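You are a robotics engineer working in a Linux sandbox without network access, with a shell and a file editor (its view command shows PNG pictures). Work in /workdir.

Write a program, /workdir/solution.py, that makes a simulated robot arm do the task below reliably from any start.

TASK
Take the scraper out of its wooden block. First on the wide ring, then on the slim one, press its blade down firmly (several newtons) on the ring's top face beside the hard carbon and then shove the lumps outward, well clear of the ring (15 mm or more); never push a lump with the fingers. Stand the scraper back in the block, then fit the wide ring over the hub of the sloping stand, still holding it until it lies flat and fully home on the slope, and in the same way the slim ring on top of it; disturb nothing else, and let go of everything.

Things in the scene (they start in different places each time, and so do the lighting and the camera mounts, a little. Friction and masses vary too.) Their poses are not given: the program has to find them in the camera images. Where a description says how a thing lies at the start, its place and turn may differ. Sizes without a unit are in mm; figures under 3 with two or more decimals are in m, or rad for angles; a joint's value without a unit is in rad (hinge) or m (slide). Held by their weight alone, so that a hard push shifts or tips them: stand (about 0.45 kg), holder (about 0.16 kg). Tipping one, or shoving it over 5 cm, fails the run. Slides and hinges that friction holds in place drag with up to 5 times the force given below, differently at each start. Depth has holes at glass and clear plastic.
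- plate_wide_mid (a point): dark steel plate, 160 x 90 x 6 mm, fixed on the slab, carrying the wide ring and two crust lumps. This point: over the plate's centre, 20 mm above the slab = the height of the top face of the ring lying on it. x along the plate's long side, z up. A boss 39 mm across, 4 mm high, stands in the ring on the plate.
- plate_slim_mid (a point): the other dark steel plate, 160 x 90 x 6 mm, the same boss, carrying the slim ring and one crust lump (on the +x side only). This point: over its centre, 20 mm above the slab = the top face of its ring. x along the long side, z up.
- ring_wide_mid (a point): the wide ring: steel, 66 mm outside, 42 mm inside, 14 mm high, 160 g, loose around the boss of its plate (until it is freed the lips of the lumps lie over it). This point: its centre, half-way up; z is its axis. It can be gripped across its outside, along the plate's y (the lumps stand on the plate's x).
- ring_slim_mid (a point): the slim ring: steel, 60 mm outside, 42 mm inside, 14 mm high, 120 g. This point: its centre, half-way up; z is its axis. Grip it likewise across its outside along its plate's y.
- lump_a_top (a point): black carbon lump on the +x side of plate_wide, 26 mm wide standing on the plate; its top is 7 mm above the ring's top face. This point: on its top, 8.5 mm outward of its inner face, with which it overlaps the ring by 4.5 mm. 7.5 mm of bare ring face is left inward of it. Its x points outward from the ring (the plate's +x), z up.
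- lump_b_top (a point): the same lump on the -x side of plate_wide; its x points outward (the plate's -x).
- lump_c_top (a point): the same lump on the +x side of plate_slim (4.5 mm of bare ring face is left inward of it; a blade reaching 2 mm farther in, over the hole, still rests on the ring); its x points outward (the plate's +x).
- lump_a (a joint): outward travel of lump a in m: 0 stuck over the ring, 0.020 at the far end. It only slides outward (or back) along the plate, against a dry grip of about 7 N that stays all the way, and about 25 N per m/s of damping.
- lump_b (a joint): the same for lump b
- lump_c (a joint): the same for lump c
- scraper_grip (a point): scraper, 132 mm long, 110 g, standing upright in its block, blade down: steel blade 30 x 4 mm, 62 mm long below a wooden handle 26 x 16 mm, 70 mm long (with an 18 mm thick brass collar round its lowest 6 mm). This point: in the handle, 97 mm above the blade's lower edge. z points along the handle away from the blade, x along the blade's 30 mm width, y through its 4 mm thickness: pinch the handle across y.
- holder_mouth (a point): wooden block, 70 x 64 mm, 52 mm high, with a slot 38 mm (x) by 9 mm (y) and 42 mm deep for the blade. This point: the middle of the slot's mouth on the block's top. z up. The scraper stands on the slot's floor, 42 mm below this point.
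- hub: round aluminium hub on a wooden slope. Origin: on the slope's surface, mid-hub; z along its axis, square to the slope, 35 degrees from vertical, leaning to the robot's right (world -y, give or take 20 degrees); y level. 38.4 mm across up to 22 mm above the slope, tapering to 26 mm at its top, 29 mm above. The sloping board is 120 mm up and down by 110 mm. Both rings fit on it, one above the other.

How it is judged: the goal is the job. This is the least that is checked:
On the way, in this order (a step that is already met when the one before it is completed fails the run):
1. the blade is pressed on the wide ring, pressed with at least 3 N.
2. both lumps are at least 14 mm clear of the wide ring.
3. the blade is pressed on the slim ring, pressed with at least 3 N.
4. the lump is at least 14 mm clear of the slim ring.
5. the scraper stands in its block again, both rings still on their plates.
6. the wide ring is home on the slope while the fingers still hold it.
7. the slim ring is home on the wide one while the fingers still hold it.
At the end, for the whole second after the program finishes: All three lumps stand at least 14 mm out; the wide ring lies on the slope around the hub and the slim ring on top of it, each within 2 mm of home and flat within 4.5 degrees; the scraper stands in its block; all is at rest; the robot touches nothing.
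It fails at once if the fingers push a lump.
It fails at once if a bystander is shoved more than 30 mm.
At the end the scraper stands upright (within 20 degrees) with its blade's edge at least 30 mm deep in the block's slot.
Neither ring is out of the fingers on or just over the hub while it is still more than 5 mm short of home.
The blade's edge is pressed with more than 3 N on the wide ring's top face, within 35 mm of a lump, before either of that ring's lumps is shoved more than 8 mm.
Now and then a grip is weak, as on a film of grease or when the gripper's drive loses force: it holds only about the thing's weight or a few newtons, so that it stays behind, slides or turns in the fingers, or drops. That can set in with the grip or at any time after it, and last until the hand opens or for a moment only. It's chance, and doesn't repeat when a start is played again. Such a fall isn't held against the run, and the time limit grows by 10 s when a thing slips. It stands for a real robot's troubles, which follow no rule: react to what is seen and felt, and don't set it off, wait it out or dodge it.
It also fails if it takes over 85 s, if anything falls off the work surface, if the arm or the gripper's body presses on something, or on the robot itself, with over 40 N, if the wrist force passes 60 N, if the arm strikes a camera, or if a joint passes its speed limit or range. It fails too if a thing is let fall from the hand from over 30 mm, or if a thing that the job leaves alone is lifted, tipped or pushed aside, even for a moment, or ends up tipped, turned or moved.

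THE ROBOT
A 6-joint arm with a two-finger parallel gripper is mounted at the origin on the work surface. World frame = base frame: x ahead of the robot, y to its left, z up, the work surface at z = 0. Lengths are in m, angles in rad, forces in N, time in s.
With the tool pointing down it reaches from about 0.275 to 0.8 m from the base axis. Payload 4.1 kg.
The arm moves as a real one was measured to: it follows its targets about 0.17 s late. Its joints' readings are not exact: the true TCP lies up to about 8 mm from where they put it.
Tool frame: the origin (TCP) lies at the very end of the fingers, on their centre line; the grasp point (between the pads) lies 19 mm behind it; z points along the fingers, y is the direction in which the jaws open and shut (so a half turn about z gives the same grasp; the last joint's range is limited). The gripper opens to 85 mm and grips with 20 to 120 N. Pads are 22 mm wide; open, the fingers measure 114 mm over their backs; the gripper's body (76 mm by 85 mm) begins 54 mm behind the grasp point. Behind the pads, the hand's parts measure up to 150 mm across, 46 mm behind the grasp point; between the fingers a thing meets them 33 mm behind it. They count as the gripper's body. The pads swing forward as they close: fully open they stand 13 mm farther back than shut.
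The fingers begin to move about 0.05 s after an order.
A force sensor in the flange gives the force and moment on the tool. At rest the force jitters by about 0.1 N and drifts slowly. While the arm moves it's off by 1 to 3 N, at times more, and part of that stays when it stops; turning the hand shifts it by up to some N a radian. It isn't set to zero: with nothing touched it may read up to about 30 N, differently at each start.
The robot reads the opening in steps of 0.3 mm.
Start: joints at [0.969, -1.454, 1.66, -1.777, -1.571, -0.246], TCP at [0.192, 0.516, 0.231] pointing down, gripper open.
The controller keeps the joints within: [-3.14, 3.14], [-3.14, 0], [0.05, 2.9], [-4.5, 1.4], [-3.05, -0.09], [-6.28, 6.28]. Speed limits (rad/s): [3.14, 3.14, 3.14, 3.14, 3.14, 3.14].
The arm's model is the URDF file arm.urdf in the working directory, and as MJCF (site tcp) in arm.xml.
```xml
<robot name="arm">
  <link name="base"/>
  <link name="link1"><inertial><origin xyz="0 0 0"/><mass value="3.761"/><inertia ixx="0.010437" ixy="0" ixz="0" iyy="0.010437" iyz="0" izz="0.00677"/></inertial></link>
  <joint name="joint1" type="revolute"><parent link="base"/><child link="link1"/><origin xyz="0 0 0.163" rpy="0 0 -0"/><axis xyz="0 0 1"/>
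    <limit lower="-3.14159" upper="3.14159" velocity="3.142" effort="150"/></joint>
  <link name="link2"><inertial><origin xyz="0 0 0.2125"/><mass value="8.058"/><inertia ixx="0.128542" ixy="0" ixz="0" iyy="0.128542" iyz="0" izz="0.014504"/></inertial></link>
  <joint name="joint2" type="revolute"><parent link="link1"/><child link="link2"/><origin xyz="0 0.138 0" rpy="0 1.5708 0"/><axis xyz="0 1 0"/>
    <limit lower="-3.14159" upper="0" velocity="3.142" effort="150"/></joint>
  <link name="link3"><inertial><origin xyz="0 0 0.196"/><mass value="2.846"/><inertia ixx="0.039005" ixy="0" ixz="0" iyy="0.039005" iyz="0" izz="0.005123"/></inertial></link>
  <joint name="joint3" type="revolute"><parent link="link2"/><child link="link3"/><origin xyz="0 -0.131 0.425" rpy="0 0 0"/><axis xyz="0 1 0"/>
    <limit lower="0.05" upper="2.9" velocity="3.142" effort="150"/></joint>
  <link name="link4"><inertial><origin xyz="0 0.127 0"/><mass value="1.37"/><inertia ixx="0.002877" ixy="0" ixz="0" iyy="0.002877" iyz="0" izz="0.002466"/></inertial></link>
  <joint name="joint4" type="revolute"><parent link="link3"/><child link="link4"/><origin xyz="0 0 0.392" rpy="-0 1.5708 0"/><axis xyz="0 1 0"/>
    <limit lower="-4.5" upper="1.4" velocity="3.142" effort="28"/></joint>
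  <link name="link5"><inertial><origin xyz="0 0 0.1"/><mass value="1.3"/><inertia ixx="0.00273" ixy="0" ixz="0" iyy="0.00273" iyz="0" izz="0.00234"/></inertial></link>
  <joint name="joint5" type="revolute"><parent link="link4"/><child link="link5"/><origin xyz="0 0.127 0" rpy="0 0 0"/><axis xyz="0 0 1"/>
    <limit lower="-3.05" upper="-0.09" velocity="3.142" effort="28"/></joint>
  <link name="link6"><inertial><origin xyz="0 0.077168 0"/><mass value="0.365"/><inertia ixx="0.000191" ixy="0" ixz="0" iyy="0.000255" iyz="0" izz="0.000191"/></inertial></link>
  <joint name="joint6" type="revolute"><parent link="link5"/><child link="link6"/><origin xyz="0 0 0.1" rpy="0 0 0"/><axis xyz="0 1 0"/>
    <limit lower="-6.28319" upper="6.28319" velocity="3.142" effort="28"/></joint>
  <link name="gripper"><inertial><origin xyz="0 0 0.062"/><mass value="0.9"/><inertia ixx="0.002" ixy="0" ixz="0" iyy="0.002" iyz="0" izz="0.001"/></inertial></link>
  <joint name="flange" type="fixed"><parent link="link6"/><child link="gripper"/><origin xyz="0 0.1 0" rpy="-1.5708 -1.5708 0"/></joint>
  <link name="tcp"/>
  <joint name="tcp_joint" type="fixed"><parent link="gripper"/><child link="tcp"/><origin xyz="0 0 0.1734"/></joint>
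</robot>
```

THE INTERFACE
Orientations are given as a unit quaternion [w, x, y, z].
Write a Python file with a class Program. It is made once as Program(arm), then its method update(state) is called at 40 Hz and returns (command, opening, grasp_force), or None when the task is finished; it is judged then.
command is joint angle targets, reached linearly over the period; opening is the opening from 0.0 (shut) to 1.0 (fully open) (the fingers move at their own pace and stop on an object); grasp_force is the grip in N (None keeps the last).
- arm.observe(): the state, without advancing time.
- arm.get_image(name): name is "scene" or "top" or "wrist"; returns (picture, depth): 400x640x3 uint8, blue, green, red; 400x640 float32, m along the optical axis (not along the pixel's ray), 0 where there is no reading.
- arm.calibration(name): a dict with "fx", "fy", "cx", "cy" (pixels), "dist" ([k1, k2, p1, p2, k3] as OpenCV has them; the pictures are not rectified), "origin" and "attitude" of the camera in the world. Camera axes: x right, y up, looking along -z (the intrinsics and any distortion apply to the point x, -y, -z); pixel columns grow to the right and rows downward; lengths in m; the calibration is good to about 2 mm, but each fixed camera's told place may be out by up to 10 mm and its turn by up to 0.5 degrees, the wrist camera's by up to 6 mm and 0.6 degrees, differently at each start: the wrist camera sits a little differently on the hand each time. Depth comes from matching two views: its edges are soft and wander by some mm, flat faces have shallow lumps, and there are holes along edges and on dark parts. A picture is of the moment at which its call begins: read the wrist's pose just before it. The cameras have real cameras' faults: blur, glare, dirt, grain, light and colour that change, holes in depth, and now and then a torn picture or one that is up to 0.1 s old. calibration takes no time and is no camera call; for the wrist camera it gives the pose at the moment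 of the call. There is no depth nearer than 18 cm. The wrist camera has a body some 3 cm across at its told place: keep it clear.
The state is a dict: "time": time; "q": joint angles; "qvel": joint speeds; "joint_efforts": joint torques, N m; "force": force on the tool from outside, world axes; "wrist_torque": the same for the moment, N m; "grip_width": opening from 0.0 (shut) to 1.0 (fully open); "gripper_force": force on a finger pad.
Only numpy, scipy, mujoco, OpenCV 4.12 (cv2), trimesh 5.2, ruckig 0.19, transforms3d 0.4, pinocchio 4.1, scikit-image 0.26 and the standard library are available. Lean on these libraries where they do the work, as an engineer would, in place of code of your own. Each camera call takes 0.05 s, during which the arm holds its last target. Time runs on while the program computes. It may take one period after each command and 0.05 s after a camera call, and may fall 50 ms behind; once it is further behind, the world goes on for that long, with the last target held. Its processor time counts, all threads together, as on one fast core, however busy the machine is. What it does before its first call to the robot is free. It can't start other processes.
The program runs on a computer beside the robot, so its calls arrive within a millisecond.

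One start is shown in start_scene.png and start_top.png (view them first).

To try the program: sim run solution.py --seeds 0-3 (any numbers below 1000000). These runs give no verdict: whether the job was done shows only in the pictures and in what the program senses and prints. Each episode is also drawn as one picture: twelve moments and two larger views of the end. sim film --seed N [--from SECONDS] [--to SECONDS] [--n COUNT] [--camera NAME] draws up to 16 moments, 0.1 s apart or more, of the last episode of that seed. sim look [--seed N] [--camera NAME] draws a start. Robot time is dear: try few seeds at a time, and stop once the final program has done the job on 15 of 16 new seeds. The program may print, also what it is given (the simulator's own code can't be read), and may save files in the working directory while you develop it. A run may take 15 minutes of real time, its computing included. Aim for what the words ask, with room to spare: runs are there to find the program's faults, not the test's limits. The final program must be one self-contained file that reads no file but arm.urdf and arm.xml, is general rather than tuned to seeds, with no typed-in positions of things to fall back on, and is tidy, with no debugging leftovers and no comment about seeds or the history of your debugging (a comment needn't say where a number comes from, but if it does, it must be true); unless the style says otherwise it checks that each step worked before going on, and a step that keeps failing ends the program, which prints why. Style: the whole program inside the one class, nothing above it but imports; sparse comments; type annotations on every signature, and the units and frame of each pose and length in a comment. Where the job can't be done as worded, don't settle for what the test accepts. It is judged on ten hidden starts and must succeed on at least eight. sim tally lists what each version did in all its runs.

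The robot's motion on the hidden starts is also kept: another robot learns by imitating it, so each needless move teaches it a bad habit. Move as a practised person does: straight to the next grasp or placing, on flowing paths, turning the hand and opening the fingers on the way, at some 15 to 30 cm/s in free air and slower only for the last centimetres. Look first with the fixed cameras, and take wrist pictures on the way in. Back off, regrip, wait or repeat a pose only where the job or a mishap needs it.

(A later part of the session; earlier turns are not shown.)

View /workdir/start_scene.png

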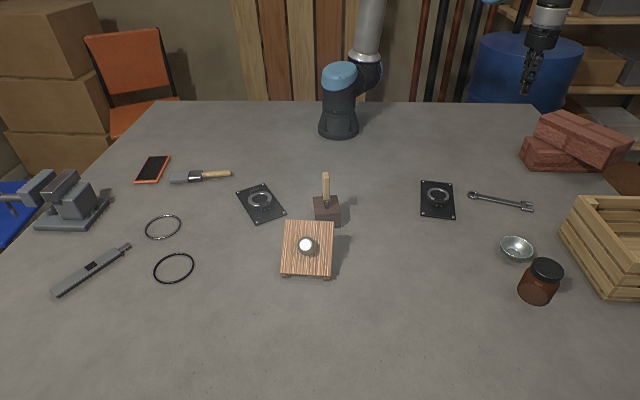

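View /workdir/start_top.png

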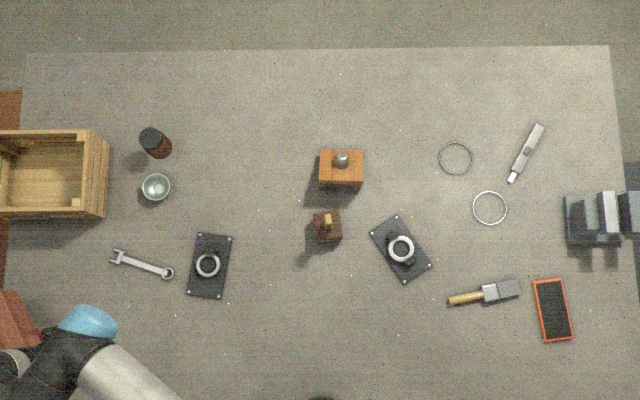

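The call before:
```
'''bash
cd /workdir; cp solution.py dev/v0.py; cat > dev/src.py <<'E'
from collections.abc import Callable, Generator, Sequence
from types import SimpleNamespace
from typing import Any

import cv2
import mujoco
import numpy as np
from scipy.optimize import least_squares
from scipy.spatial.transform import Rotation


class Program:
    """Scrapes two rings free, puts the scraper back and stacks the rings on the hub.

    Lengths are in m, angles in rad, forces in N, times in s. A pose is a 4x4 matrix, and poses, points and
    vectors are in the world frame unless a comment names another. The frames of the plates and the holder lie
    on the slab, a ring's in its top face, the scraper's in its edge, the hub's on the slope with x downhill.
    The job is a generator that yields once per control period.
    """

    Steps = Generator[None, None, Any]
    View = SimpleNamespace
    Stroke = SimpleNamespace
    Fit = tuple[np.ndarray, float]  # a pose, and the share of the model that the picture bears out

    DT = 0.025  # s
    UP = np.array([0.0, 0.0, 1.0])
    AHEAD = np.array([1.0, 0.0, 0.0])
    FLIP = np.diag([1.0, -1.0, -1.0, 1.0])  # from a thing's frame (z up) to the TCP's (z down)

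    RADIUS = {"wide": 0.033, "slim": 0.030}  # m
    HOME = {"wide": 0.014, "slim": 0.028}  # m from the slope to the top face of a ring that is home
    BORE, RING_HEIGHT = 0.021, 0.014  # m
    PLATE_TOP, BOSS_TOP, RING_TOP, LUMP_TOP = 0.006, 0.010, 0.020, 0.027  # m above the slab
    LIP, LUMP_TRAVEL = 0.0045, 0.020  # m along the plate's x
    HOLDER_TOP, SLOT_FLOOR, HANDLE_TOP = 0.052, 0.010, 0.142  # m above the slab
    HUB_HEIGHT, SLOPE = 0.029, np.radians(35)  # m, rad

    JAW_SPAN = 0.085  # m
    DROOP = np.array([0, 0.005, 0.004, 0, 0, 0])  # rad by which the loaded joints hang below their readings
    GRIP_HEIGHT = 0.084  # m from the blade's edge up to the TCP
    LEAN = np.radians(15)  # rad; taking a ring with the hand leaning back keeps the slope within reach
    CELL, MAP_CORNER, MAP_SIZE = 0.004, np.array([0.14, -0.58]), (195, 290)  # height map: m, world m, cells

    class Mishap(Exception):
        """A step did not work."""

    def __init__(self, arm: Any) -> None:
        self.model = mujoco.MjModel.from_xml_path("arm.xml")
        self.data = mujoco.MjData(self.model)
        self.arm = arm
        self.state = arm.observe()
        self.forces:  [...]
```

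            yield from self.move(self.shifted(self.planned(), self.found["hub"][:3, 2] * (0.06 - z)), 0.08)

    # ---------------------------------------------------------------- gripping and mishaps

    def width(self) -> float:
        return self.state["grip_width"] * self.JAW_SPAN

    def weak(self) -> bool:
        return self.state["gripper_force"] < 0.4 * self.grip_force

    def grasp(self, name: str, thing: np.ndarray) -> Steps:
        """Closes on the thing at the given pose, giving way upward as the pads swing forward and press it down."""
        yield from self.arrive(0.0015)
        full = 120.0 if name == "scraper" else 50.0
        self.opening, self.grip_force = 0.0, 20.0
        zero, squeezing = self.force(4), 0
        for tick in range(40):
            squeezing += self.state["gripper_force"] > 5 or tick > 14
            if squeezing > 7:
                break
            self.grip_force = min(full, 20 + full * squeezing / 4)
            self.creep(thing[:3, 2] * 0 + self.UP * np.clip(0.0005 * ((self.force(1) - zero)[2] - 3), 0, 0.02))
            yield
        self.note("closed", self.width() * 1000, self.state["gripper_force"], self.force(1) - zero)  #DEV
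        low, high = (0.012, 0.032) if name == "scraper" else 2 * self.RADIUS[name] + np.array([-0.005, 0.003])
        if not low < self.width() < high:
            yield from self.release(high + 0.011)
            raise self.Mishap(f"the fingers did not close on the {name} one")
        self.held, self.held_width, self.slipped, self.watch = name, self.width(), False, "force"
        self.taken_at = self.planned()
        self.load = np.linalg.inv(self.taken_at) @ thing
        self.load[2, 3] += (self.taken_at - self.hand())[:3, 3] @ self.taken_at[:3, 2]

    def release(self, opening: float) -> Steps:
        """Opens to a width (m) and returns once the pads are off the thing."""
        self.held, self.watch = None, None
        self.opening, free, deadline = opening, min(self.width() + 0.005, opening - 0.002), self.clock + 1.0
        yield
        while self.width() < free and self.clock < deadline:
            yield

    def review_grip(self) -> Steps:
        """After a mishap: finds out whether the thing is still between the fingers."""
        if not self.held or self.width() > self.held_width - 0.004:
            return
        low = self.held != "scraper" and (self.hand()[2, 3] < 0.03 or np.linalg.norm((self.hand() - self.found["hub"])[:3, 3]) < 0.035)
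        widths = [np.inf] * 3
        while not low and widths[-3] - self.width() > 0.0005:
            widths.append(self.width())
            yield
        if low or self.width() < 0.003:
            yield from self.release(self.held_width + 0.016)
        else:
            self.held_width, self.slipped = self.width(), True

    def set_down(self) -> Steps:
        """Lays the held thing back where it was taken, or else on the nearest free patch of slab."""
        self.watch = "width"
        goal, axis = self.taken_at, self.UP
        if np.linalg.norm((self.hand() - goal)[:2, 3]) > 0.015 or self.distances(goal)["hub"] < 0.05:
            if self.held == "scraper":
                thing = self.level_frame(self.free_spot(0.09) + self.UP * 0.010, self.hand()[:3, 1])
                goal = thing @ self.pose(turn=(0, 0, np.pi / 2)) @ self.pose(turn=(0, -np.pi / 4, 0)) @ self.FLIP
                yield from self.travel(self.raised(goal, 0.02), 0.06, 0.085)
            else:
                yield from self.leave_hub()
                thing = self.level_frame(self.free_spot(0.065) + self.UP * self.RING_HEIGHT, self.hand()[:3, 0])
                goal = thing @ self.ring_grip(self.held)
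                yield from self.travel(self.raised(goal, 0.03), 0.012, 0.05)
        self.begin(self.raised(goal, (self.planned() - goal)[2, 3]), 0.08)
        yield from self.feel(goal, axis, 3.0, 1, ([0.002, 0.025], [0.012, 0.08]), 0.001)
        yield from self.release(self.held_width + 0.016)

    def check_load(self, view: View) -> None:
        """Raises a mishap if the picture shows that the held thing has moved in the fingers."""
        if self.held_upright():
            seen, share = self.measure_blade(view)
            shift, turn = self.difference(self.load, seen)
            moved = abs(shift[2]) > 0.005 or abs(shift[0]) > 0.007 or abs(turn[1]) > 0.08
            self.note("blade", shift * 1000, np.degrees(turn[1]), share)  #DEV
            if not moved:
                seen[2, 3] = self.load[2, 3]
            self.load = seen
        elif self.held in self.RADIUS:
            ring, share = self.measure_held_ring(view)
            shift, turn = self.difference(view.hand @ self.load, ring)
            moved = share < 0.25 or np.linalg.norm(shift) > 0.006 or np.linalg.norm(turn) > 0.16
            self.note("held ring", shift @ ring[:3, :3] * 1000, np.degrees(turn @ ring[:3, 1]), share)  #DEV
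        else:
            return
        if moved:
            self.slipped = True
            raise self.Mishap(f"the {self.held} one has moved in the fingers")

    def search(self, what: str) -> Steps:
        """Looks for a fallen thing, nearest the hand first; returns a point on its top."""
        near = self.hand()[:3, 3]
        height = 0.18 if what == "scraper" else max(near[2] + 0.07, 0.10)
        for swing in (0, 0, 0.5, -1.0):
            goal = self.pose(turn=(0, 0, swing)) @ self.planned()
            goal[2, 3] = max(goal[2, 3], min(height, 0.2))
            yield from self.move(goal, 0.2, 0)
            yield from self.arrive(0.004)
            view = self.look("wrist")
            if what == "scraper" and self.handle_in_block(view):
                return self.raised(self.found["holder"], self.HANDLE_TOP)[:3, 3]
            place = self.nearest_stray(self.points(view, self.pose((0, 0, view.slab)), 2), near, 2)
            if place is None and goal[2, 3] > 0.175:
                heights = self.height_map([self.look("top") for _ in range(2)])
                place = self.nearest_stray(self.map_points(heights) - self.top_error * [1, 1, 0], near, 1)
            self.note("search", place)  #DEV
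            if place is not None:
                if not 0.27 < np.linalg.norm(place[:2]) < 0.82:
                    raise self.Mishap(f"the {what} lies out of reach")
                return place
            height = 0.2
        raise self.Mishap(f"the {what} is nowhere to be seen")

    def free_spot(self, room: float) -> np.ndarray:
        """The point of bare slab between the plates, with some room (m) around it, that is nearest the hand."""
        points = self.map_points()
        taken = (cv2.blur(self.heights, (3, 3)).ravel() > 0.008) | np.isfinite(self.known_tops(points, 0.0))
        clear = cv2.distanceTransform((~taken).reshape(self.MAP_SIZE).astype(np.uint8), cv2.DIST_L2, 5).ravel()
        left, right = sorted(self.found[name][1, 3] for name in self.RADIUS)
        usable = (clear * self.CELL > room) & (points[:, 1] > left) & (points[:, 1] < right)
        points = points[usable & (abs(np.hypot(*points[:, :2].T) - 0.52) < 0.22)]
        if not len(points):
            raise self.Mishap("there is no room to set anything down")
        spot = points[np.linalg.norm(points[:, :2] - self.planned()[:2, 3], axis=1).argmin()]
        return np.array([*spot[:2], self.found["holder"][2, 3]])

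    def obstacles(self, thing: np.ndarray, radius: float) -> np.ndarray:
        """Points of the last picture and the tall parts of the map, except within a radius (m) of a thing's z axis."""
        seen, mapped = self.points(self.view, np.eye(4), 2), self.map_points()
        points = np.concatenate([seen, mapped[mapped[:, 2] > 0.04]])
        points = points[np.linalg.norm(points[:, :2] - thing[:2, 3], axis=1) < 0.25]
        return points[np.hypot(*self.apply(np.linalg.inv(thing), points)[:, :2].T) > radius]

    def roomiest(self, grips: Sequence[np.ndarray], opening: float, points: np.ndarray, stiffness: float) -> np.ndarray:
        """The reachable TCP pose that keeps the hand, opened to a width (m), clearest of the points."""
        costs = []
        for grip in grips:
            x, y, z = self.apply(np.linalg.inv(grip), points).T  # m, TCP frame
            tip = -0.0005 if opening < 0.06 else -0.0065
            inside = ((abs(x) < 0.0115 + np.clip(tip - z, 0, 0.004)) & (abs(y) < opening / 2 + 0.016) & (z < tip)
                      | (abs(x) < 0.024) & (abs(y) < 0.080) & (z < -0.040)
                      | (abs(x) < 0.044) & (abs(y) < 0.048) & (z < -0.066)
                      | (abs(x - 0.07) < 0.042) & (abs(y + 0.022) < 0.026) & (z < -0.116))
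            turn = np.linalg.norm(self.difference(self.planned(), grip)[1])
            costs.append(inside.sum() + 3 * stiffness * turn + 10 * grip[2, 2])
        for index in np.argsort(costs):
            if self.reachable(grips[index]):
                self.note("roomiest", index, np.array(costs))  #DEV
                return grips[index]
        raise self.Mishap("no grip is within reach")

    # ---------------------------------------------------------------- moving

    def forward(self, q: np.ndarray) -> np.ndarray:
        self.data.qpos[:] = q + self.DROOP
        mujoco.mj_kinematics(self.model, self.data)
        tcp, out = self.data.site("tcp"), np.eye(4)
        out[:3, :3], out[:3, 3] = tcp.xmat.reshape(3, 3), tcp.xpos
        return out

    def inverse(self, goal: np.ndarray, start: np.ndarray, speed: float = 2.6) -> np.ndarray:
        """Joint angles for a TCP pose, at most one period away from `start` at a joint speed in rad/s."""
        q, jacobian = start.copy(), np.zeros((6, 6))
        for _ in range(4):
            error = np.concatenate(self.difference(self.forward(q), goal))
            mujoco.mj_comPos(self.model, self.data)
            mujoco.mj_jacSite(self.model, self.data, jacobian[:3], jacobian[3:], self.data.site("tcp").id)
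            q += jacobian.T @ np.linalg.solve(jacobian @ jacobian.T + 1e-4 * np.eye(6), error)
            q = np.clip(q, self.model.jnt_range[:, 0] + 0.1, self.model.jnt_range[:, 1] - 0.1)
        return start + (q - start) / max(1.0, abs(q - start).max() / (speed * self.DT))

    def reachable(self, goal: np.ndarray) -> bool:
        q, start = self.target, self.planned()
        shift, turn = self.difference(start, goal)
        for share in np.linspace(0, 1, 15):
            q = self.inverse(self.displaced(start, share * shift, share * turn), q, np.inf)
        return bool(np.linalg.norm((self.forward(q) - goal)[:3]) < 0.001 and q[2] > 0.3)

    def hand(self) -> np.ndarray:
        return self.forward(self.state["q"])

    def force(self, count: int) -> np.ndarray:
        """Mean of the last force readings, N, not zeroed."""
        return np.mean(self.forces[-count:], axis=0)

    def stroke(self, shift: np.ndarray, turn: np.ndarray, speed: float) -> Stroke:
        """A smooth straight move (m, rad, m/s) that starts now. Strokes that overlap in time add up, and so blend."""
        length, angle = np.linalg.norm(shift), np.linalg.norm(turn)
        ramp = np.clip(max(min(np.sqrt(length / 0.6), max(0.2, speed / 0.5)), np.sqrt(angle / 3)), 0.12, 0.45)
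        span = max(ramp, length / speed, angle / 1.4)
        return SimpleNamespace(shift=shift, turn=turn, ramp=ramp, span=span, end=self.clock + span + ramp)

    @staticmethod
    def progress(stroke: Stroke, time: float | np.ndarray) -> float | np.ndarray:
        def run_up(t: float | np.ndarray) -> float | np.ndarray:
            u = np.clip(t / stroke.ramp, 0, 1)
            return stroke.ramp * (u ** 3 - u ** 4 / 2) + np.maximum(t - stroke.ramp, 0)

        elapsed = np.minimum(time - stroke.end, 0) + stroke.span + stroke.ramp
        return (run_up(elapsed) - run_up(elapsed - stroke.span)) / stroke.span

    def planned(self, time: float = np.inf, count: int | None = None) -> np.ndarray:
        """The commanded TCP pose at a time on the clock; by default where the running strokes end."""
        out = self.base.copy()
        for stroke in self.strokes[:count]:
            share = self.progress(stroke, time)
            out = self.displaced(out, share * stroke.shift, share * stroke.turn)
        return out

    def begin(self, goal: np.ndarray, speed: float) -> Stroke:
        self.strokes.append(self.stroke(*self.difference(self.planned(), goal), speed))
        return self.strokes[-1]

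    def creep(self, velocity: np.ndarray) -> None:
        self.base[:3, 3] += velocity * self.DT

    def halt(self, pose: np.ndarray) -> None:
        self.base, self.strokes = pose.copy(), []

    def stop(self) -> None:
        """Stops at once, or, when under way sideways, at the last point commanded on the path."""
        sent, hand = self.planned(self.clock), self.hand()
        self.halt(sent if np.linalg.norm((sent - hand)[:2, 3]) > 0.012 else hand)

    def until(self, time: float) -> Steps:
        while self.clock < time - 1e-6:
            yield

    def arrive(self, tolerance: float) -> Steps:
        """Waits for the lagging arm to come within a distance (m) of where it was sent."""
        yield from self.until(max([stroke.end for stroke in self.strokes], default=0))
        deadline = self.clock + 0.6
        while np.linalg.norm((self.hand() - self.planned())[:3, 3]) > tolerance and self.clock < deadline:
            yield

    def move(self, goal: np.ndarray, speed: float, blend: float = 1.0) -> Steps:
        """Moves straight to a TCP pose; returns when the share `blend` of the slowing down is left for the next move."""
        stroke = self.begin(goal, speed)
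        yield from self.until(stroke.end - blend * stroke.ramp)

    def glide(self, goal: np.ndarray, speed: float) -> Steps:
        """A move close to things, which is broken off if the hand or its load bumps into one."""
        stroke, start = self.begin(goal, speed), self.clock
        while self.clock < stroke.end - 0.5 * stroke.ramp:
            yield
            if self.clock > start + 0.35 and np.linalg.norm(self.force(1)) > 0 and self.bumped(stroke.shift):
                self.slipped = self.held is not None
                raise self.Mishap("bumped into something")

    def bumped(self, direction: np.ndarray) -> bool:
        change = self.force(1) - np.mean(self.forces[-6:-2], axis=0)
        return bool(-change @ direction / np.linalg.norm(direction) > 9)

    def lift_off(self, height: float, look_at: float) -> Steps:
        """Starts to rise by a height (m), and takes a wrist picture once the hand is `look_at` (m) up."""
        start, stroke = self.hand()[2, 3], self.begin(self.raised(self.planned(), height), 0.15)
        while self.hand()[2, 3] < start + look_at and self.clock < stroke.end + 0.3:
            yield
        self.look("wrist")

    def travel(self, goal: np.ndarray, hang: float, radius: float) -> Steps:
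        """Arcs over whatever is in the way to a TCP pose, and returns while still coming down to it.

        hang, radius: how far the hand and its load reach below and around the TCP, m.
        """
        disc = cv2.getStructuringElement(cv2.MORPH_ELLIPSE, (2 * round(radius / self.CELL) + 1,) * 2)
        start = self.planned()
        shift, turn = self.difference(start, goal)
        shift[2] = 0
        line = start[:3, 3] + np.linspace(0, 1, 100)[:, None] * shift
        needed = cv2.dilate(self.heights, disc)[tuple(self.cell(line).T)] + hang + 0.015  # TCP heights, m
        low = max(goal[2, 3], needed[-1] + 0.001)
        top = max(needed.max() + 0.005, start[2, 3], low)
        rise = self.stroke(self.UP * (top - start[2, 3]), np.zeros(3), 0.2)
        cross = self.stroke(shift, turn, 0.27)
        fall = self.stroke(self.UP * (low - top), np.zeros(3), 0.16)
        times = self.clock + np.arange(0, 8, self.DT)
        ongoing = start[2, 3] + sum((self.progress(s, times) - 1) * s.shift[2] for s in self.strokes)

        def collides(strokes: Sequence[Program.Stroke]) -> bool:
            share = self.progress(cross, times)
            z = ongoing + sum(self.progress(s, times) * s.shift[2] for s in strokes)
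            away = share * (np.linalg.norm(shift) + 0.03 * np.linalg.norm(turn)) > 0.001
            return bool((away & (z < needed[np.round(share * 99).astype(int)])).any())

        while collides([rise]) and cross.end - cross.span - cross.ramp < rise.end + 1:
            cross.end += self.DT
        fall.end = max(cross.end + 0.1, rise.end + fall.span)
        while collides([rise, fall]) and fall.end - fall.span - fall.ramp < cross.end:
            fall.end += self.DT
        self.strokes += [rise, cross, fall]
        yield from self.until(max(cross.end - 0.15, fall.end - max(fall.ramp, 0.25)))

    def sight(self, what: str, drop: float, measure: Callable[..., Fit], *args: Any) -> Steps:
        """Measures a pose while the hand sinks straight down by `drop` (m), until two pictures agree."""
        self.begin(self.raised(self.planned(), -drop), 0.05)
        yield from self.until(self.clock + 0.25)
        seen: list[np.ndarray] = []
        for _ in range(8):
            frame, share = measure(self.look("wrist"), *args)
            self.note(what, frame[:3, 3] * 1000, np.degrees(np.arctan2(frame[1, 0], frame[0, 0])), frame[2, 2], share)  #DEV
            if share > 0.45:
                for other in seen:
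                    if np.linalg.norm((frame - other)[:2, 3]) < 0.0012:
                        # A late picture was taken from higher up, and so shows things too low.
                        frame[2, 3] = max(frame[2, 3], other[2, 3])
                        self.check_load(self.view)
                        return frame
                seen.append(frame)
            yield from self.until(self.clock + 0.1)
        raise self.Mishap(f"the wrist camera does not show the {what}")

    def feel(self, goal: np.ndarray, axis: np.ndarray, force: float, ticks: int,
             speeds: tuple[Sequence[float], Sequence[float]], beyond: float = 0.005) -> Steps:
        """Advances against `axis` until it has pressed with about `force` (N) for some ticks, giving way sideways.

        goal: TCP pose at which contact is due. speeds: distances from it (m) and the speeds there (m/s).
        Returns how far short of the goal the hand ended (m), and the force reading without load (N), which is
        None if nothing pressed back up to `beyond` (m) past the goal.
        """
        zero, speed, touched, firm = self.force(6), 0.0, False, 0
        deadline = self.clock + 7
        while True:
            load = self.force(1) - zero
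            push, gap = load @ axis, (self.hand() - goal)[:3, 3] @ axis
            firm = firm + 1 if touched and push > 0.65 * force else 0
            if firm >= ticks or gap < -beyond or self.clock > deadline:
                self.note("felt", gap * 1000, load, firm)  #DEV
                return gap, zero if firm >= ticks else None
            if touched:
                aside = load - push * axis
                aside *= max(0.0, 1 - 1.2 / (np.linalg.norm(aside) + 1e-9))
                speed = np.clip(0.0004 * (force - push), -0.01, 0.004) if push > 1.5 else min(speed + 0.001, 0.012)
                self.creep(np.clip(0.0007 * aside, -0.008, 0.008) - axis * speed)
            elif push > 3:
                # Take back what the arm still has to catch up, except for what makes the wanted force.
                sent = self.planned(self.clock)
                ahead = (self.hand() - sent)[:3, 3] @ axis
                self.halt(self.shifted(sent, axis * (ahead - force / 15000)))
                touched, speed = True, 0.0
            else:
                zero = zero + 0.05 * load
                running = -(self.planned(self.clock + self.DT) - self.planned(self.clock))[:3, 3] @ axis / self.DT
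                wanted = np.interp((self.planned(self.clock) - goal)[:3, 3] @ axis, *speeds)
                speed = min(speed + 0.012, max(wanted - max(running, 0), 0))
                self.creep(-axis * speed)
            yield

    # ---------------------------------------------------------------- finding things

    def measure_mount(self, view: View) -> Fit:
        """How far the wrist camera sits from its told place (m, TCP frame), from the outline of the open pads."""
        tip, parts = -0.0132, []  # m, TCP frame
        for side in (-1, 1):
            inner, outer = side * self.JAW_SPAN / 2, side * 0.050
            for a, b in (((0.0106, outer - side * 0.001, tip - 0.0004), (0.0106, inner + side * 0.001, tip - 0.0004)),
                         ((0.008, inner, tip), (-0.008, inner, tip)),
                         ((-0.011, inner, tip - 0.003), (-0.011, inner, tip - 0.023)),
                         ((0.011, outer, tip - 0.009), (0.011, outer, tip - 0.002))):
                parts.append(self.polyline([a, b] if side > 0 else [b, a], 0.0007 if a[1] != b[1] else 0.0015))
        hand, share = self.fit_outline(view, -self.brightness(view), np.concatenate(parts), view.hand,
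                                       (0.009, 0.009, 0.008, 0, 0, 0))
        return self.mount_error - (np.linalg.inv(view.hand) @ hand)[:3, 3], share

    def measure_holder(self, view: View, guess: np.ndarray) -> Fit:
        guess = self.raised(guess, view.slab - guess[2, 3])
        image = self.terraces(view, guess, [(self.HOLDER_TOP - 0.005, self.HOLDER_TOP - 0.002)])
        outline = self.rectangle(0.035, 0.032, self.HOLDER_TOP, 0.002)
        return self.fit_outline(view, image, outline, guess, (0.03, 0.03, 0, 0, 0, 0.25))

    def handle_in_block(self, view: View) -> bool:
        x, y, z = self.points(view, self.found["holder"]).T
        count = ((abs(x) < 0.024) & (abs(y) < 0.014) & (z > 0.060) & (z < 0.125)).sum()
        self.note("handle", count)  #DEV
        return bool(count > 60)

    def measure_plate(self, view: View, guess: np.ndarray, name: str) -> Fit:
        guess = self.raised(guess, view.slab - guess[2, 3])
        image = self.terraces(view, guess, [(0.0015, 0.0045), (0.015, 0.018)])
        outline = np.concatenate([self.rectangle(0.080, 0.045, self.PLATE_TOP, 0.003),
                                  self.ring_outline(name, self.RING_TOP)[::2]])
        return self.fit_outline(view, image, outline, guess, (0.02, 0.02, 0, 0, 0, 0.2))

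    def measure_lumps(self, view: View, plate: np.ndarray, name: str) -> dict[int, float]:
        """Gap (m) between the ring's seat and the lump on each side of the plate; NaN where it is hidden."""
        plate, share = self.measure_plate(view, plate, name)
        x, y, z = self.points(view, plate).T
        gaps = {}
        for side in (1, -1) if name == "wide" else (1,):
            top = side * x[(abs(y) < 0.011) & (abs(z - self.LUMP_TOP) < 0.002) & (abs(side * x - 0.05) < 0.03)]
            gaps[side] = np.percentile(top, 4) - self.RADIUS[name] if share > 0.45 and len(top) > 80 else np.nan
        return gaps

    def measure_blade(self, view: View) -> Fit:
        """The edge's pose in the TCP frame, from the blade's front side; the last one if that is hidden."""
        points, (row, column) = self.points(view, view.hand), self.cell(view.hand[:3, 3])
        floor = self.heights[max(row - 10, 0):row + 11, max(column - 10, 0):column + 11].max() + view.slab + 0.005
        points = points[(abs(points[:, 1]) < 0.003) & (abs(points[:, 0]) < 0.08) & (points[:, 2] > 0.015)]
        x, _, z = points[self.apply(view.hand, points)[:, 2] > floor].T
        if len(x) < 50:
            return self.load, 0.0
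        near = z < np.median(z)
        for tolerance in (0.004, 0.002, 0.001, 0.001):
            slope, offset = np.polyfit(z[near], x[near], 1)
            near = abs(x - slope * z - offset) < tolerance
            if near.sum() < 40:
                return self.load, 0.0
        tip = np.percentile(z[near], 95) + 0.0075  # m; depth misses the last bit of the blade
        corner = self.pose((slope * tip + offset, 0, tip), (0, np.arctan(slope), 0))
        return corner @ self.pose((-0.015, 0, 0)) @ self.FLIP, float(near.mean())

    def measure_scraper(self, view: View, place: np.ndarray) -> Fit:
        """Pose of a fallen scraper near a point, by fitting its two boxes to what is new there."""
        points = self.strays(view, place, 0.11, 0.004)
        if len(points) < 200:
            return np.eye(4), 0.0
        points = points[::len(points) // 200]

        def misfit(step: np.ndarray, start: np.ndarray) -> np.ndarray:
            local = self.apply(np.linalg.inv(start @ self.pose(step[:3], step[3:])), points)
            boxes = [abs(local - (0, 0, middle)) - half
                     for middle, half in ((0.031, (0.015, 0.002, 0.031)), (0.097, (0.013, 0.008, 0.035)))]
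            return np.minimum(*[np.linalg.norm(np.maximum(b, 0), axis=1) + np.minimum(b.max(1), 0) for b in boxes])

        centre, fits = np.median(points, axis=0), []
        axis = np.linalg.svd(points - centre, full_matrices=False)[2][0]
        for z in (axis, -axis):
            toward = view.camera[:3, 3] - centre
            x = np.cross(self.UP if abs(z[2]) < 0.8 else toward, z)
            x /= np.linalg.norm(x)
            start = np.eye(4)
            start[:3] = np.c_[x, np.cross(z, x), z, centre + z * (np.percentile((points - centre) @ z, 99) - 0.132)]
            for roll, half in ((0, 0.006), (np.pi / 2, 0.013)):
                rolled = start @ self.pose((0, -half, 0), (0, 0, roll))
                fit = least_squares(misfit, np.zeros(6), args=(rolled,), loss="cauchy", f_scale=0.001,
                                    x_scale=[1, 1, 1, 15, 15, 60], max_nfev=15)
                fits.append((fit.cost, rolled @ self.pose(fit.x[:3], fit.x[3:]), float(np.mean(abs(fit.fun) < 0.0015))))
        return fits[np.argmin([fit[0] for fit in fits])][1:]

    def ring_outline(self, name: str, z: float = 0.0) -> np.ndarray:
        return np.concatenate([self.circle(self.RADIUS[name], z), self.circle(self.BORE, z)[:, ::-1]])

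    def measure_ring(self, view: View, guess: np.ndarray, name: str) -> Fit:
        image = self.terraces(view, guess, [(-0.005, -0.002)])
        return self.fit_outline(view, image, self.ring_outline(name), guess, (0.014, 0.014, 0, 0, 0, 0))

    def measure_lying_ring(self, view: View, guess: np.ndarray, name: str) -> Fit:
        return self.measure_ring(view, self.raised(guess, view.slab + self.RING_TOP - guess[2, 3]), name)

    def measure_loose_ring(self, view: View, place: np.ndarray, name: str) -> Fit:
        """Pose of a ring near a point, however it is tilted: its top face is the largest plane of what is new there."""
        points = self.strays(view, place, 0.055, 0.005)
        if len(points) < 200:
            return np.eye(4), 0.0
        few = points[::len(points) // 200]
        a, b, c = few[np.random.default_rng(0).integers(len(few), size=(3, 200))]
        normals = np.cross(b - a, c - a)
        normals /= np.linalg.norm(normals, axis=1, keepdims=True) + 1e-12
        votes = (abs(few @ normals.T - (a * normals).sum(1)) < 0.001).sum(0) * (abs(normals[:, 2]) > 0.4)
        best = votes.argmax()
        face = points[abs((points - a[best]) @ normals[best]) < 0.0015]
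        normal, _, _ = self.fit_plane(face, (1.0, 0.001, 0.001))
        return self.measure_ring(view, self.slope_frame(face.mean(0), normal, self.AHEAD), name)

    def measure_held_ring(self, view: View) -> Fit:
        """Pose of the ring in the fingers, from the colour picture: it is too near for depth."""
        outer, bore = self.circle(self.RADIUS[self.held] - 0.0007, 0), self.circle(self.BORE, 0)
        lower = self.circle(self.BORE, -self.RING_HEIGHT)
        outline = np.concatenate([outer, bore, lower[lower[:, 0, 0] < 0]])
        return self.fit_outline(view, self.brightness(view), outline, view.hand @ self.load,
                                (0.005, 0, 0.007, 0, 0.3, 0), signed=False)

    def measure_slope(self, view: View, guess: np.ndarray) -> Fit:
        for tolerances in ((0.02, 0.008, 0.004, 0.003), (0.003, 0.002)):
            points = self.points(view, guess, 2 if view.name == "wrist" else 1)
            x, y, z = abs(points.T)
            points = points[(x < 0.05) & (y < 0.05) & (np.hypot(x, y) > 0.037) & (z < 0.035)]
            if len(points) < 100:
                return guess, 0.0
            normal, distance, share = self.fit_plane(points, tolerances)
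            world = guess[:3, :3] @ normal
            guess = self.slope_frame(self.apply(guess, normal * distance), world, -self.UP)
        return guess, share

    def measure_hub(self, view: View, guess: np.ndarray) -> Fit:
        slope, share = self.measure_slope(view, guess)
        if share < 0.4:
            return guess, 0.0
        image = self.terraces(view, slope, [(0.0225, 0.0265)])
        return self.fit_outline(view, image, self.circle(0.017, 0.0245), slope, (0.025, 0.025, 0, 0, 0, 0))

    def ring_is_home(self, view: View, name: str) -> bool:
        slope, share = self.measure_slope(view, self.found["hub"])
        ring, seen = self.measure_ring(view, slope @ self.pose((0, 0, self.HOME[name])), name)
        points = self.points(view, ring)
        radius = np.hypot(*points[:, :2].T)
        face = points[(radius > self.BORE + 0.002) & (radius < self.RADIUS[name] - 0.002) & (abs(points[:, 2]) < 0.012)]
        if share < 0.4 or len(face) < 150:
            return False
        normal, height, _ = self.fit_plane(face, (0.006, 0.002, 0.001))
        self.note("home", height * 1000, np.degrees(np.arccos(normal[2])), (np.linalg.inv(slope) @ ring)[:2, 3] * 1000, seen, len(face))  #DEV
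        return bool(abs(height) < 0.0018 and normal[2] > np.cos(0.06))

    # ---------------------------------------------------------------- the height map

    def cell(self, points: np.ndarray) -> np.ndarray:
        cells = np.round((points[..., :2] - self.MAP_CORNER) / self.CELL)
        return np.clip(cells, 0, np.subtract(self.MAP_SIZE, 1)).astype(int)

    def map_points(self, heights: np.ndarray | None = None) -> np.ndarray:
        xy = np.indices(self.MAP_SIZE).reshape(2, -1).T * self.CELL + self.MAP_CORNER
        return np.c_[xy, (self.heights if heights is None else heights).ravel()]

    def cell_sums(self, points: np.ndarray, weights: np.ndarray | None = None) -> np.ndarray:
        index = np.ravel_multi_index(self.cell(points).T, self.MAP_SIZE)
        sums = np.bincount(index, weights, np.prod(self.MAP_SIZE)).reshape(self.MAP_SIZE).astype(np.float32)
        sums[[0, -1]] = sums[:, [0, -1]] = 0
        return sums

    def height_map(self, views: Sequence[View]) -> np.ndarray:
        points = np.concatenate([self.points(view, self.pose((0, 0, view.slab))) for view in views])
        points = points[abs(points[:, 2] - 0.06) < 0.10]
        total, count = (cv2.GaussianBlur(sums, (0, 0), 0.7) + 0.01 * cv2.GaussianBlur(sums, (0, 0), 3)
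                        for sums in (self.cell_sums(points, points[:, 2]), self.cell_sums(points)))
        return total / np.maximum(count, 1e-4)

    def relief(self, name: str, x: np.ndarray, y: np.ndarray) -> tuple[np.ndarray, np.ndarray]:
        """A thing's rough heights (m) at the start, at places (m) in its own frame, and where they apply."""
        half = {"holder": (0.035, 0.032), "hub": (0.060 * np.cos(self.SLOPE), 0.055)}.get(name, (0.080, 0.045))
        inside, r = (abs(x) < half[0]) & (abs(y) < half[1]), np.hypot(x, y)
        if name == "holder":
            height = np.where((abs(x) < 0.013) & (abs(y) < 0.008), 0.11, self.HOLDER_TOP)
        elif name == "hub":
            height = 0.058 - x * np.tan(self.SLOPE)
        else:
            out = (abs(x) if name == "wide" else x) - self.RADIUS[name]
            height = np.select([(out > -self.LIP) & (out < 0.016) & (abs(y) < 0.013), r < self.BORE, r < self.RADIUS[name]],
                               [self.LUMP_TOP, self.BOSS_TOP, self.RING_TOP], self.PLATE_TOP)
        return height * inside, (abs(x) < half[0] + 0.01) & (abs(y) < half[1] + 0.01)

    def match_relief(self, heights: np.ndarray, name: str) -> tuple[np.ndarray, float]:
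        """Best pose of a thing in the height map, and its relative squared error."""
        reach = 26  # cells
        x, y = (np.indices((2 * reach + 1,) * 2) - reach) * self.CELL
        corner = np.zeros(2, int)
        for step in (30, 6):
            matches = []
            for yaw in np.radians(np.arange(0, 180 if name in ("wide", "holder") else 360, step)):
                shape, mask = self.relief(name, x * np.cos(yaw) + y * np.sin(yaw), y * np.cos(yaw) - x * np.sin(yaw))
                shape = cv2.GaussianBlur(shape, (0, 0), 0.9).astype(np.float32)
                errors = cv2.matchTemplate(heights, shape, cv2.TM_SQDIFF, mask=mask.astype(np.float32))
                matches.append((errors.min() / (shape[mask] ** 2).sum(), yaw, np.unravel_index(errors.argmin(), errors.shape)))
            error, yaw, cell = min(matches)
            xy = self.MAP_CORNER + (corner + cell + reach) * self.CELL
            corner = np.maximum(np.subtract(cell, 4), 0)
            heights = heights[corner[0]:corner[0] + 2 * reach + 9, corner[1]:corner[1] + 2 * reach + 9]
        return self.pose((*xy, 0), (0, 0, yaw)), float(error)

    def distances(self, pose: np.ndarray) -> dict[str, float]:
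        """Level distances (m) from a pose to the holder, the hub and the plates."""
        return {name: float(np.linalg.norm((frame - pose)[:2, 3])) for name, frame in self.found.items()}

    def known_tops(self, points: np.ndarray, margin: float) -> np.ndarray:
        """Height (m) of the holder, stand or plate, each widened by a margin (m), at the points; else -inf."""
        tops = np.full(len(points), -np.inf)
        for name, frame in self.found.items():
            level = self.level_frame(frame[:3, 3], frame[:3, 0])
            x, y, _ = self.apply(np.linalg.inv(level), points).T
            r = np.hypot(x, y) - margin
            if name == "holder":
                inside = (abs(x) < 0.035 + margin) & (abs(y) < 0.032 + margin)
                top = np.where(self.in_block & (r < 0.025), self.HANDLE_TOP + 0.01, self.HOLDER_TOP)
            elif name == "hub":
                inside = (abs(x - 0.003) < 0.055 + margin) & (abs(y) < 0.055 + margin)
                r = np.hypot(*self.apply(np.linalg.inv(frame), points)[:, :2].T) - margin
                proud = np.select([r < 0.019, r < self.RADIUS["wide"]], [self.HUB_HEIGHT, self.RING_HEIGHT * len(self.seated)])
                top = frame[2, 3] - np.minimum(x, 0.049) * np.tan(self.SLOPE) + proud / np.cos(self.SLOPE)
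            else:
                inside = (abs(x) < 0.080 + margin) & (abs(y) < 0.045 + margin)
                out = (abs(x) if name == "wide" else x) - self.RADIUS[name]
                lump = (out > (-self.LIP if name in self.on_plate else 0.015) - margin) & (out < 0.04 + margin)
                top = np.select([lump & (abs(y) < 0.013 + margin), (name in self.on_plate) & (r < self.RADIUS[name]), r < 0.0195],
                                [self.LUMP_TOP + 0.002, self.RING_TOP, self.BOSS_TOP], self.PLATE_TOP + 0.001)
            tops = np.where(inside, np.maximum(tops, top), tops)
        return tops

    def excess(self, points: np.ndarray) -> np.ndarray:
        """How far (m) points stand above all that is known to be there; their z is counted from the slab."""
        clutter = cv2.blur(self.heights, (3, 3))
        clutter[(clutter < 0.006) | np.isfinite(self.known_tops(self.map_points(), 0.016)).reshape(self.MAP_SIZE)] = 0
        clutter = cv2.dilate(clutter, np.ones((7, 7)))[tuple(self.cell(points).T)]
        return points[:, 2] - np.maximum(clutter, self.known_tops(points, 0.004))

    def nearest_stray(self, points: np.ndarray, near: np.ndarray, density: int) -> np.ndarray | None:
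        """Top middle of the patch nearest a point that is new since the start; density: points per map cell."""
        points = points[abs(points[:, 2] - 0.08) < 0.073]
        points = points[self.excess(points) > 0.007]
        patches = cv2.morphologyEx((self.cell_sums(points) >= density).astype(np.uint8), cv2.MORPH_OPEN, np.ones((2, 2)))
        count, labels = cv2.connectedComponents(cv2.dilate(patches, np.ones((3, 3))))
        labels = labels[tuple(self.cell(points).T)]
        places = []
        for label in range(1, count):
            own = points[labels == label]
            if 25 < len(np.unique(self.cell(own), axis=0)) < 450:
                low, high = np.percentile(own, [2, 98], axis=0)
                places.append(np.array([*(low + high)[:2] / 2, high[2]]))
        return places[np.argmin([np.linalg.norm((place - near)[:2]) for place in places])] if places else None

    def strays(self, view: View, place: np.ndarray, radius: float, proud: float) -> np.ndarray:
        """The view's points within a radius (m) of a place that stand `proud` (m) of all that is known."""
        points = self.points(view, self.pose((0, 0, view.slab)))
        points = points[(np.linalg.norm(points[:, :2] - place[:2], axis=1) < radius) & (points[:, 2] > proud)]
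        points = points[self.excess(points) > proud]
        crowded = self.cell_sums(points)[tuple(self.cell(points).T)] > 5
        return points[crowded] + self.UP * view.slab

    # ---------------------------------------------------------------- pictures

    def look(self, name: str) -> View:
        """Takes a picture. camera: its pose (OpenCV axes); hand: the TCP's pose; cloud: m, camera frame."""
        q = self.arm.observe()["q"]
        told = self.arm.calibration(name)
        picture, depth = self.arm.get_image(name)
        hand, camera = self.forward(q), self.pose(told["origin"])
        camera[:3, :3] = Rotation.from_quat(told["attitude"], scalar_first=True).as_matrix() * [1, -1, -1]
        if name == "wrist":
            camera = hand @ self.pose(self.mount_error) @ np.linalg.inv(self.forward(q - self.DROOP)) @ camera
        matrix = np.array([[told["fx"], 0, told["cx"]], [0, told["fy"], told["cy"]], [0, 0, 1]])
        dist = np.array(told["dist"], float)
        if name not in self.rays:
            pixels = np.indices(depth.shape, np.float32)[::-1].reshape(2, -1).T
            flat = cv2.undistortPoints(pixels[:, None].copy(), matrix, dist).reshape(*depth.shape, 2)
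            self.rays[name] = np.dstack([flat, np.ones_like(depth)])
        self.view = SimpleNamespace(name=name, picture=picture, valid=depth > 0, cloud=self.rays[name] * depth[..., None],
                                    camera=camera, hand=hand, matrix=matrix, dist=dist, slab=0.0)
        self.level(self.view)
        return self.view

    def level(self, view: View) -> None:
        """Turns the view until the slab is level in it, and sets view.slab to the slab's height there, m."""
        points = self.points(view, np.eye(4), 6)
        points = points[(abs(points[:, 2]) < 0.03) & (np.linalg.norm(points[:, :2], axis=1) < 0.9)]
        if len(points) < 300:
            return
        wrist = view.name == "wrist"
        normal, distance, _ = self.fit_plane(points, (0.004, 0.003, 0.002, 0.002) if wrist else (0.02, 0.008, 0.005))
        pivot = view.hand[:3, 3] if wrist else np.median(points, axis=0)
        turn = self.pose(pivot, np.cross(normal, self.UP)) @ self.pose(-pivot)
        view.camera, view.hand = turn @ view.camera, turn @ view.hand
        view.slab = pivot[2] - (normal @ pivot - distance)

    def points(self, view: View, frame: np.ndarray, stride: int = 1) -> np.ndarray:
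        """The view's measured points in the given frame, m."""
        cloud = view.cloud[::stride, ::stride][view.valid[::stride, ::stride]]
        return self.apply((np.linalg.inv(frame) @ view.camera).astype(np.float32), cloud)

    def project(self, view: View, frame: np.ndarray, points: np.ndarray) -> np.ndarray:
        """Pixels of points given in the frame, m."""
        local = self.apply(np.linalg.inv(view.camera) @ frame, points.reshape(-1, 3))
        pixels = cv2.projectPoints(local, np.zeros(3), np.zeros(3), view.matrix, view.dist)[0]
        return pixels.reshape(*points.shape[:-1], 2)

    @staticmethod
    def terraces(view: View, frame: np.ndarray, bands: Sequence[tuple[float, float]]) -> np.ndarray:
        """Image that rises by 1 across each band of height (m) over the frame.

        Holes are filled from the left, as the depth shadow of a near thing falls to its left.
        """
        row = (np.linalg.inv(frame) @ view.camera)[2].astype(np.float32)
        height = view.cloud @ row[:3] + row[3]
        source = np.maximum.accumulate(np.where(view.valid, np.arange(height.shape[1]), 0), axis=1)
        height = cv2.medianBlur(np.take_along_axis(height, source, 1), 3)
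        return sum(np.clip((height - low) / (high - low), 0, 1) for low, high in bands)

    @staticmethod
    def brightness(view: View) -> np.ndarray:
        return 2 * np.log(cv2.cvtColor(view.picture, cv2.COLOR_BGR2GRAY).astype(np.float32) + 12)

    def fit_outline(self, view: View, image: np.ndarray, outline: np.ndarray, frame: np.ndarray,
                    spans: Sequence[float], signed: bool = True) -> Fit:
        """Moves the frame until the outline given in it lies on edges of the image (falling outward, if signed).

        spans: how far to search along and about the frame's axes (m, rad); 0 keeps that one fixed.
        """
        free = np.flatnonzero(spans)
        spans = np.array(spans, float)[free]

        def moved(base: np.ndarray, step: np.ndarray) -> np.ndarray:
            full = np.zeros(6)
            full[free] = step
            return base @ self.pose(full[:3], full[3:])

        def linearise(base: np.ndarray) -> tuple[np.ndarray, np.ndarray, np.ndarray]:
            ends = self.project(view, base, outline)
            middle, along = ends.mean(1), ends[:, 1] - ends[:, 0]
            outward = np.c_[-along[:, 1], along[:, 0]] / np.linalg.norm(along, axis=1, keepdims=True)
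            slopes = [(self.project(view, moved(base, step), outline).mean(1) - middle) / 1e-4
                      for step in np.eye(len(free)) * 1e-4]
            return middle, outward, np.stack(slopes, -1)

        def gradients(blur: float) -> np.ndarray:
            smooth = cv2.GaussianBlur(image, (0, 0), blur)
            return np.dstack([cv2.Sobel(smooth, -1, 1, 0), cv2.Sobel(smooth, -1, 0, 1)]) * (blur * 2.5 / 8)

        def strength(field: np.ndarray, pixels: np.ndarray, outward: np.ndarray) -> np.ndarray:
            slope = cv2.remap(field, pixels.astype(np.float32), None, cv2.INTER_LINEAR)
            fall = -(slope[..., 0] * outward[:, :1] + slope[..., 1] * outward[:, 1:])
            return fall if signed else abs(fall)

        middle, outward, slopes = linearise(frame)
        counts = np.minimum(np.ceil(spans * np.linalg.norm(slopes, axis=1).mean(0) / 3), 15).astype(int)
        grid = np.stack(np.meshgrid(*[np.linspace(-s, s, 2 * n + 1) for s, n in zip(spans, counts)]), -1)
        grid = grid.reshape(-1, len(free))
        few = slice(None, None, max(1, len(middle) // 60))
        pixels = middle[few, None] + (slopes[few] @ grid.T).transpose(0, 2, 1)
        score = np.tanh(strength(gradients(2.0), pixels, outward[few].astype(np.float32))).sum(0)
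        frame = moved(frame, grid[score.argmax()])

        field = gradients(1.0)
        for reach in (4.0, 2.5, 2.0):  # pixels
            middle, outward, slopes = linearise(frame)
            offsets = np.arange(-reach, reach + 0.1, 0.25)
            profile = strength(field, middle[:, None] + offsets[:, None] * outward[:, None], outward)
            peak = profile.argmax(1)
            found = (profile.max(1) > 0.15) & (peak > 0) & (peak < len(offsets) - 1)
            design, error = np.einsum("ni,nik->nk", outward, slopes), offsets[peak]
            for _ in range(4):
                weighted = design.T * (found / (1 + (error / (0.4 * reach)) ** 2))
                step = np.linalg.solve(weighted @ design + np.diag(spans ** -2), weighted @ offsets[peak])
                error = offsets[peak] - design @ step
            frame = moved(frame, step)
        return frame, float(np.mean(found & (abs(error) < 1.5)))

    # ---------------------------------------------------------------- geometry

    @staticmethod
    def pose(shift: Sequence[float] = (0, 0, 0), turn: Sequence[float] = (0, 0, 0)) -> np.ndarray:
        """Pose from a shift (m) and a rotation vector (rad)."""
        out = np.eye(4)
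        out[:3, :3], out[:3, 3] = cv2.Rodrigues(np.array(turn, float))[0], shift
        return out

    @staticmethod
    def apply(pose: np.ndarray, points: np.ndarray) -> np.ndarray:
        return points @ pose[:3, :3].T + pose[:3, 3]

    @staticmethod
    def difference(a: np.ndarray, b: np.ndarray) -> tuple[np.ndarray, np.ndarray]:
        """Shift (m) and rotation vector (rad) that displace pose a to pose b."""
        return b[:3, 3] - a[:3, 3], Rotation.from_matrix(b[:3, :3] @ a[:3, :3].T).as_rotvec()

    def displaced(self, pose: np.ndarray, shift: np.ndarray, turn: np.ndarray) -> np.ndarray:
        out = self.pose(turn=turn) @ pose
        out[:3, 3] = pose[:3, 3] + shift
        return out

    def shifted(self, pose: np.ndarray, shift: np.ndarray) -> np.ndarray:
        return self.pose(shift) @ pose

    def raised(self, pose: np.ndarray, height: float) -> np.ndarray:
        return self.shifted(pose, self.UP * height)

    def facing(self, frame: np.ndarray, heading: np.ndarray) -> np.ndarray:
        """The frame or its half turn about z, whichever has its x nearer the heading."""
        return frame if frame[:3, 0] @ heading >= 0 else frame @ self.pose(turn=(0, 0, np.pi))

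    @staticmethod
    def slope_frame(point: np.ndarray, normal: np.ndarray, heading: np.ndarray) -> np.ndarray:
        """Frame at a point with z along the normal and x as near the heading as it can be."""
        x = heading - normal * (heading @ normal)
        x /= np.linalg.norm(x)
        return np.vstack([np.c_[x, np.cross(normal, x), normal, point], (0, 0, 0, 1)])

    def level_frame(self, point: np.ndarray, heading: np.ndarray) -> np.ndarray:
        return self.slope_frame(point, self.UP, heading)

    @staticmethod
    def fit_plane(points: np.ndarray, tolerances: Sequence[float]) -> tuple[np.ndarray, float, float]:
        """Robust plane z = a x + b y + c: its unit normal, its distance from the origin (m), the share of inliers."""
        design = np.c_[points[:, :2], np.ones(len(points))]
        error = points[:, 2] - np.median(points[:, 2])
        for tolerance in tolerances:
            keep = abs(error) < tolerance
            a, b, c = fit = np.linalg.lstsq(design[keep], points[keep, 2], rcond=None)[0]
            error = points[:, 2] - design @ fit
        scale = np.linalg.norm([a, b, 1])
        return np.array([-a, -b, 1]) / scale, c / scale, float(keep.mean())

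    @staticmethod
    def polyline(corners: Sequence[Sequence[float]], step: float) -> np.ndarray:
        """An outline as short segments (n, 2, 3), m; seen from the camera, the inside lies to their left."""
        parts = []
        for a, b in zip(np.array(corners[:-1], float), np.array(corners[1:], float)):
            chain = np.linspace(a, b, max(2, round(np.linalg.norm(b - a) / step) + 1))
            parts.append(np.stack([chain[:-1], chain[1:]], 1))
        return np.concatenate(parts)

    def rectangle(self, x: float, y: float, z: float, step: float) -> np.ndarray:
        return self.polyline([(x, y, z), (-x, y, z), (-x, -y, z), (x, -y, z), (x, y, z)], step)

    def circle(self, radius: float, z: float) -> np.ndarray:
        angles = np.linspace(0, 2 * np.pi, 65)
        chain = np.c_[radius * np.cos(angles), radius * np.sin(angles), np.full(65, z)]
        return np.stack([chain[:-1], chain[1:]], 1)
E
cat > dev/go.sh <<'E'
cd /workdir; grep -v '#DEV' dev/src.py > solution.py; cat dev/src.py dev/wrap.txt $2 > dev/logged.py; sim run dev/logged.py --seeds $1
E
cat > dev/t3.py <<'E'
from off import *
from src import Program
p=make(Program); p.note=lambda *a:None; p.heights=np.zeros(p.MAP_SIZE,np.float32)+0.055
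for tag in ['15182','07665','20229']:
    S,I=load('/workdir/data/r_%s.pkl'%tag); p.mount_error=np.zeros(3); first=True; print(tag)
    for t,n,c,im,d,st in I:
        if n!='wrist': continue
        v=view(p,n,c,im,d,st); w=st['grip_width']*85
        if first: p.mount_error=p.measure_mount(v)[0]; first=False; continue
        if 13<w<17:
            p.load=np.eye(4); p.heights[:]=0.027 if t<20 else 0.052; B,s=p.measure_blade(v); print('%.2f'%t,B[:3,3]*1000,np.degrees(B[0,2]).round(1),round(s,2))
        if 55<w<66 and t>20:
            p.held='wide' if w>61 else 'slim'; p.load=np.linalg.inv(p.ring_grip(p.held)); G=v.hand@p.load
            R,s=p.measure_held_ring(v); E=np.linalg.inv(G)@R
            print('%.2f'%t,p.held,E[:3,3]*1000,np.degrees(E[0,2]).round(1),round(s,2))
E
cd dev; python3 t3.py
```

```text
15182
7.12 [-0.39  0.   84.89] -0.5 0.86
7.28 [-0.38  0.   84.99] -0.2 0.88
13.43 [-0.27  0.   84.81] -0.5 0.87
15.68 [-0.53  0.   84.37] -0.1 0.91
15.82 [-0.65  0.   84.45] 0.2 0.88
19.00 [-0.78  0.   86.23] 0.0 0.87
21.15 [-0.36  0.   84.95] -0.4 0.88
21.30 [-0.46  0.   85.24] -0.3 0.86
26.25 wide [ 0.27 -0.    0.08] -0.0 0.73
28.55 wide [-0.54  0.   -0.31] -0.6 0.64
28.70 wide [-0.48 -0.   -0.17] -0.6 0.63
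30.98 wide [ 0.   -0.   -2.17] 0.3 0.54
35.08 slim [ 0.13 -0.   -0.3 ] 0.6 0.81
37.08 slim [-0.6  -0.   -0.44] -0.2 0.67
37.23 slim [-0.66  0.   -0.61] -0.2 0.64
39.20 slim [ 0.01  0.   -2.04] 1.6 0.69
07665
7.47 [ 0.01  0.   83.43] -0.4 0.96
7.62 [-0.35  0.   84.74] 0.0 0.93
14.12 [-0.43  0.   86.75] -0.0 0.95
16.54 [-0.57  0.   82.7 ] 0.3 0.92
16.69 [-0.44  0.   84.27] -0.1 0.95
19.79 [-0.65  0.   85.11] 0.3 0.95
21.57 [-0.79  0.   85.07] 0.5 0.93
21.72 [-0.57  0.   83.25] -0.1 0.94
26.74 wide [ 0.22  0.   -1.15] 2.2 0.7
20229
7.32 [ 0.1   0.   85.98] -0.5 0.92
7.47 [ 0.2   0.   85.95] -0.5 0.89
13.72 [ 0.    0.   86.07] 0.2 0.92
16.79 [-0.12  0.   86.85] -0.1 0.93
16.94 [-0.44  0.   87.01] 0.2 0.89
20.14 [-0.04  0.   80.59] -0.3 0.93
22.44 [ 0.03  0.   85.66] -0.2 0.89
22.59 [-0.29  0.   87.28] -0.1 0.95
22.74 [ 0.13  0.   86.36] -0.3 0.92
27.49 wide [ 0.08  0.   -0.86] -0.1 0.78
```

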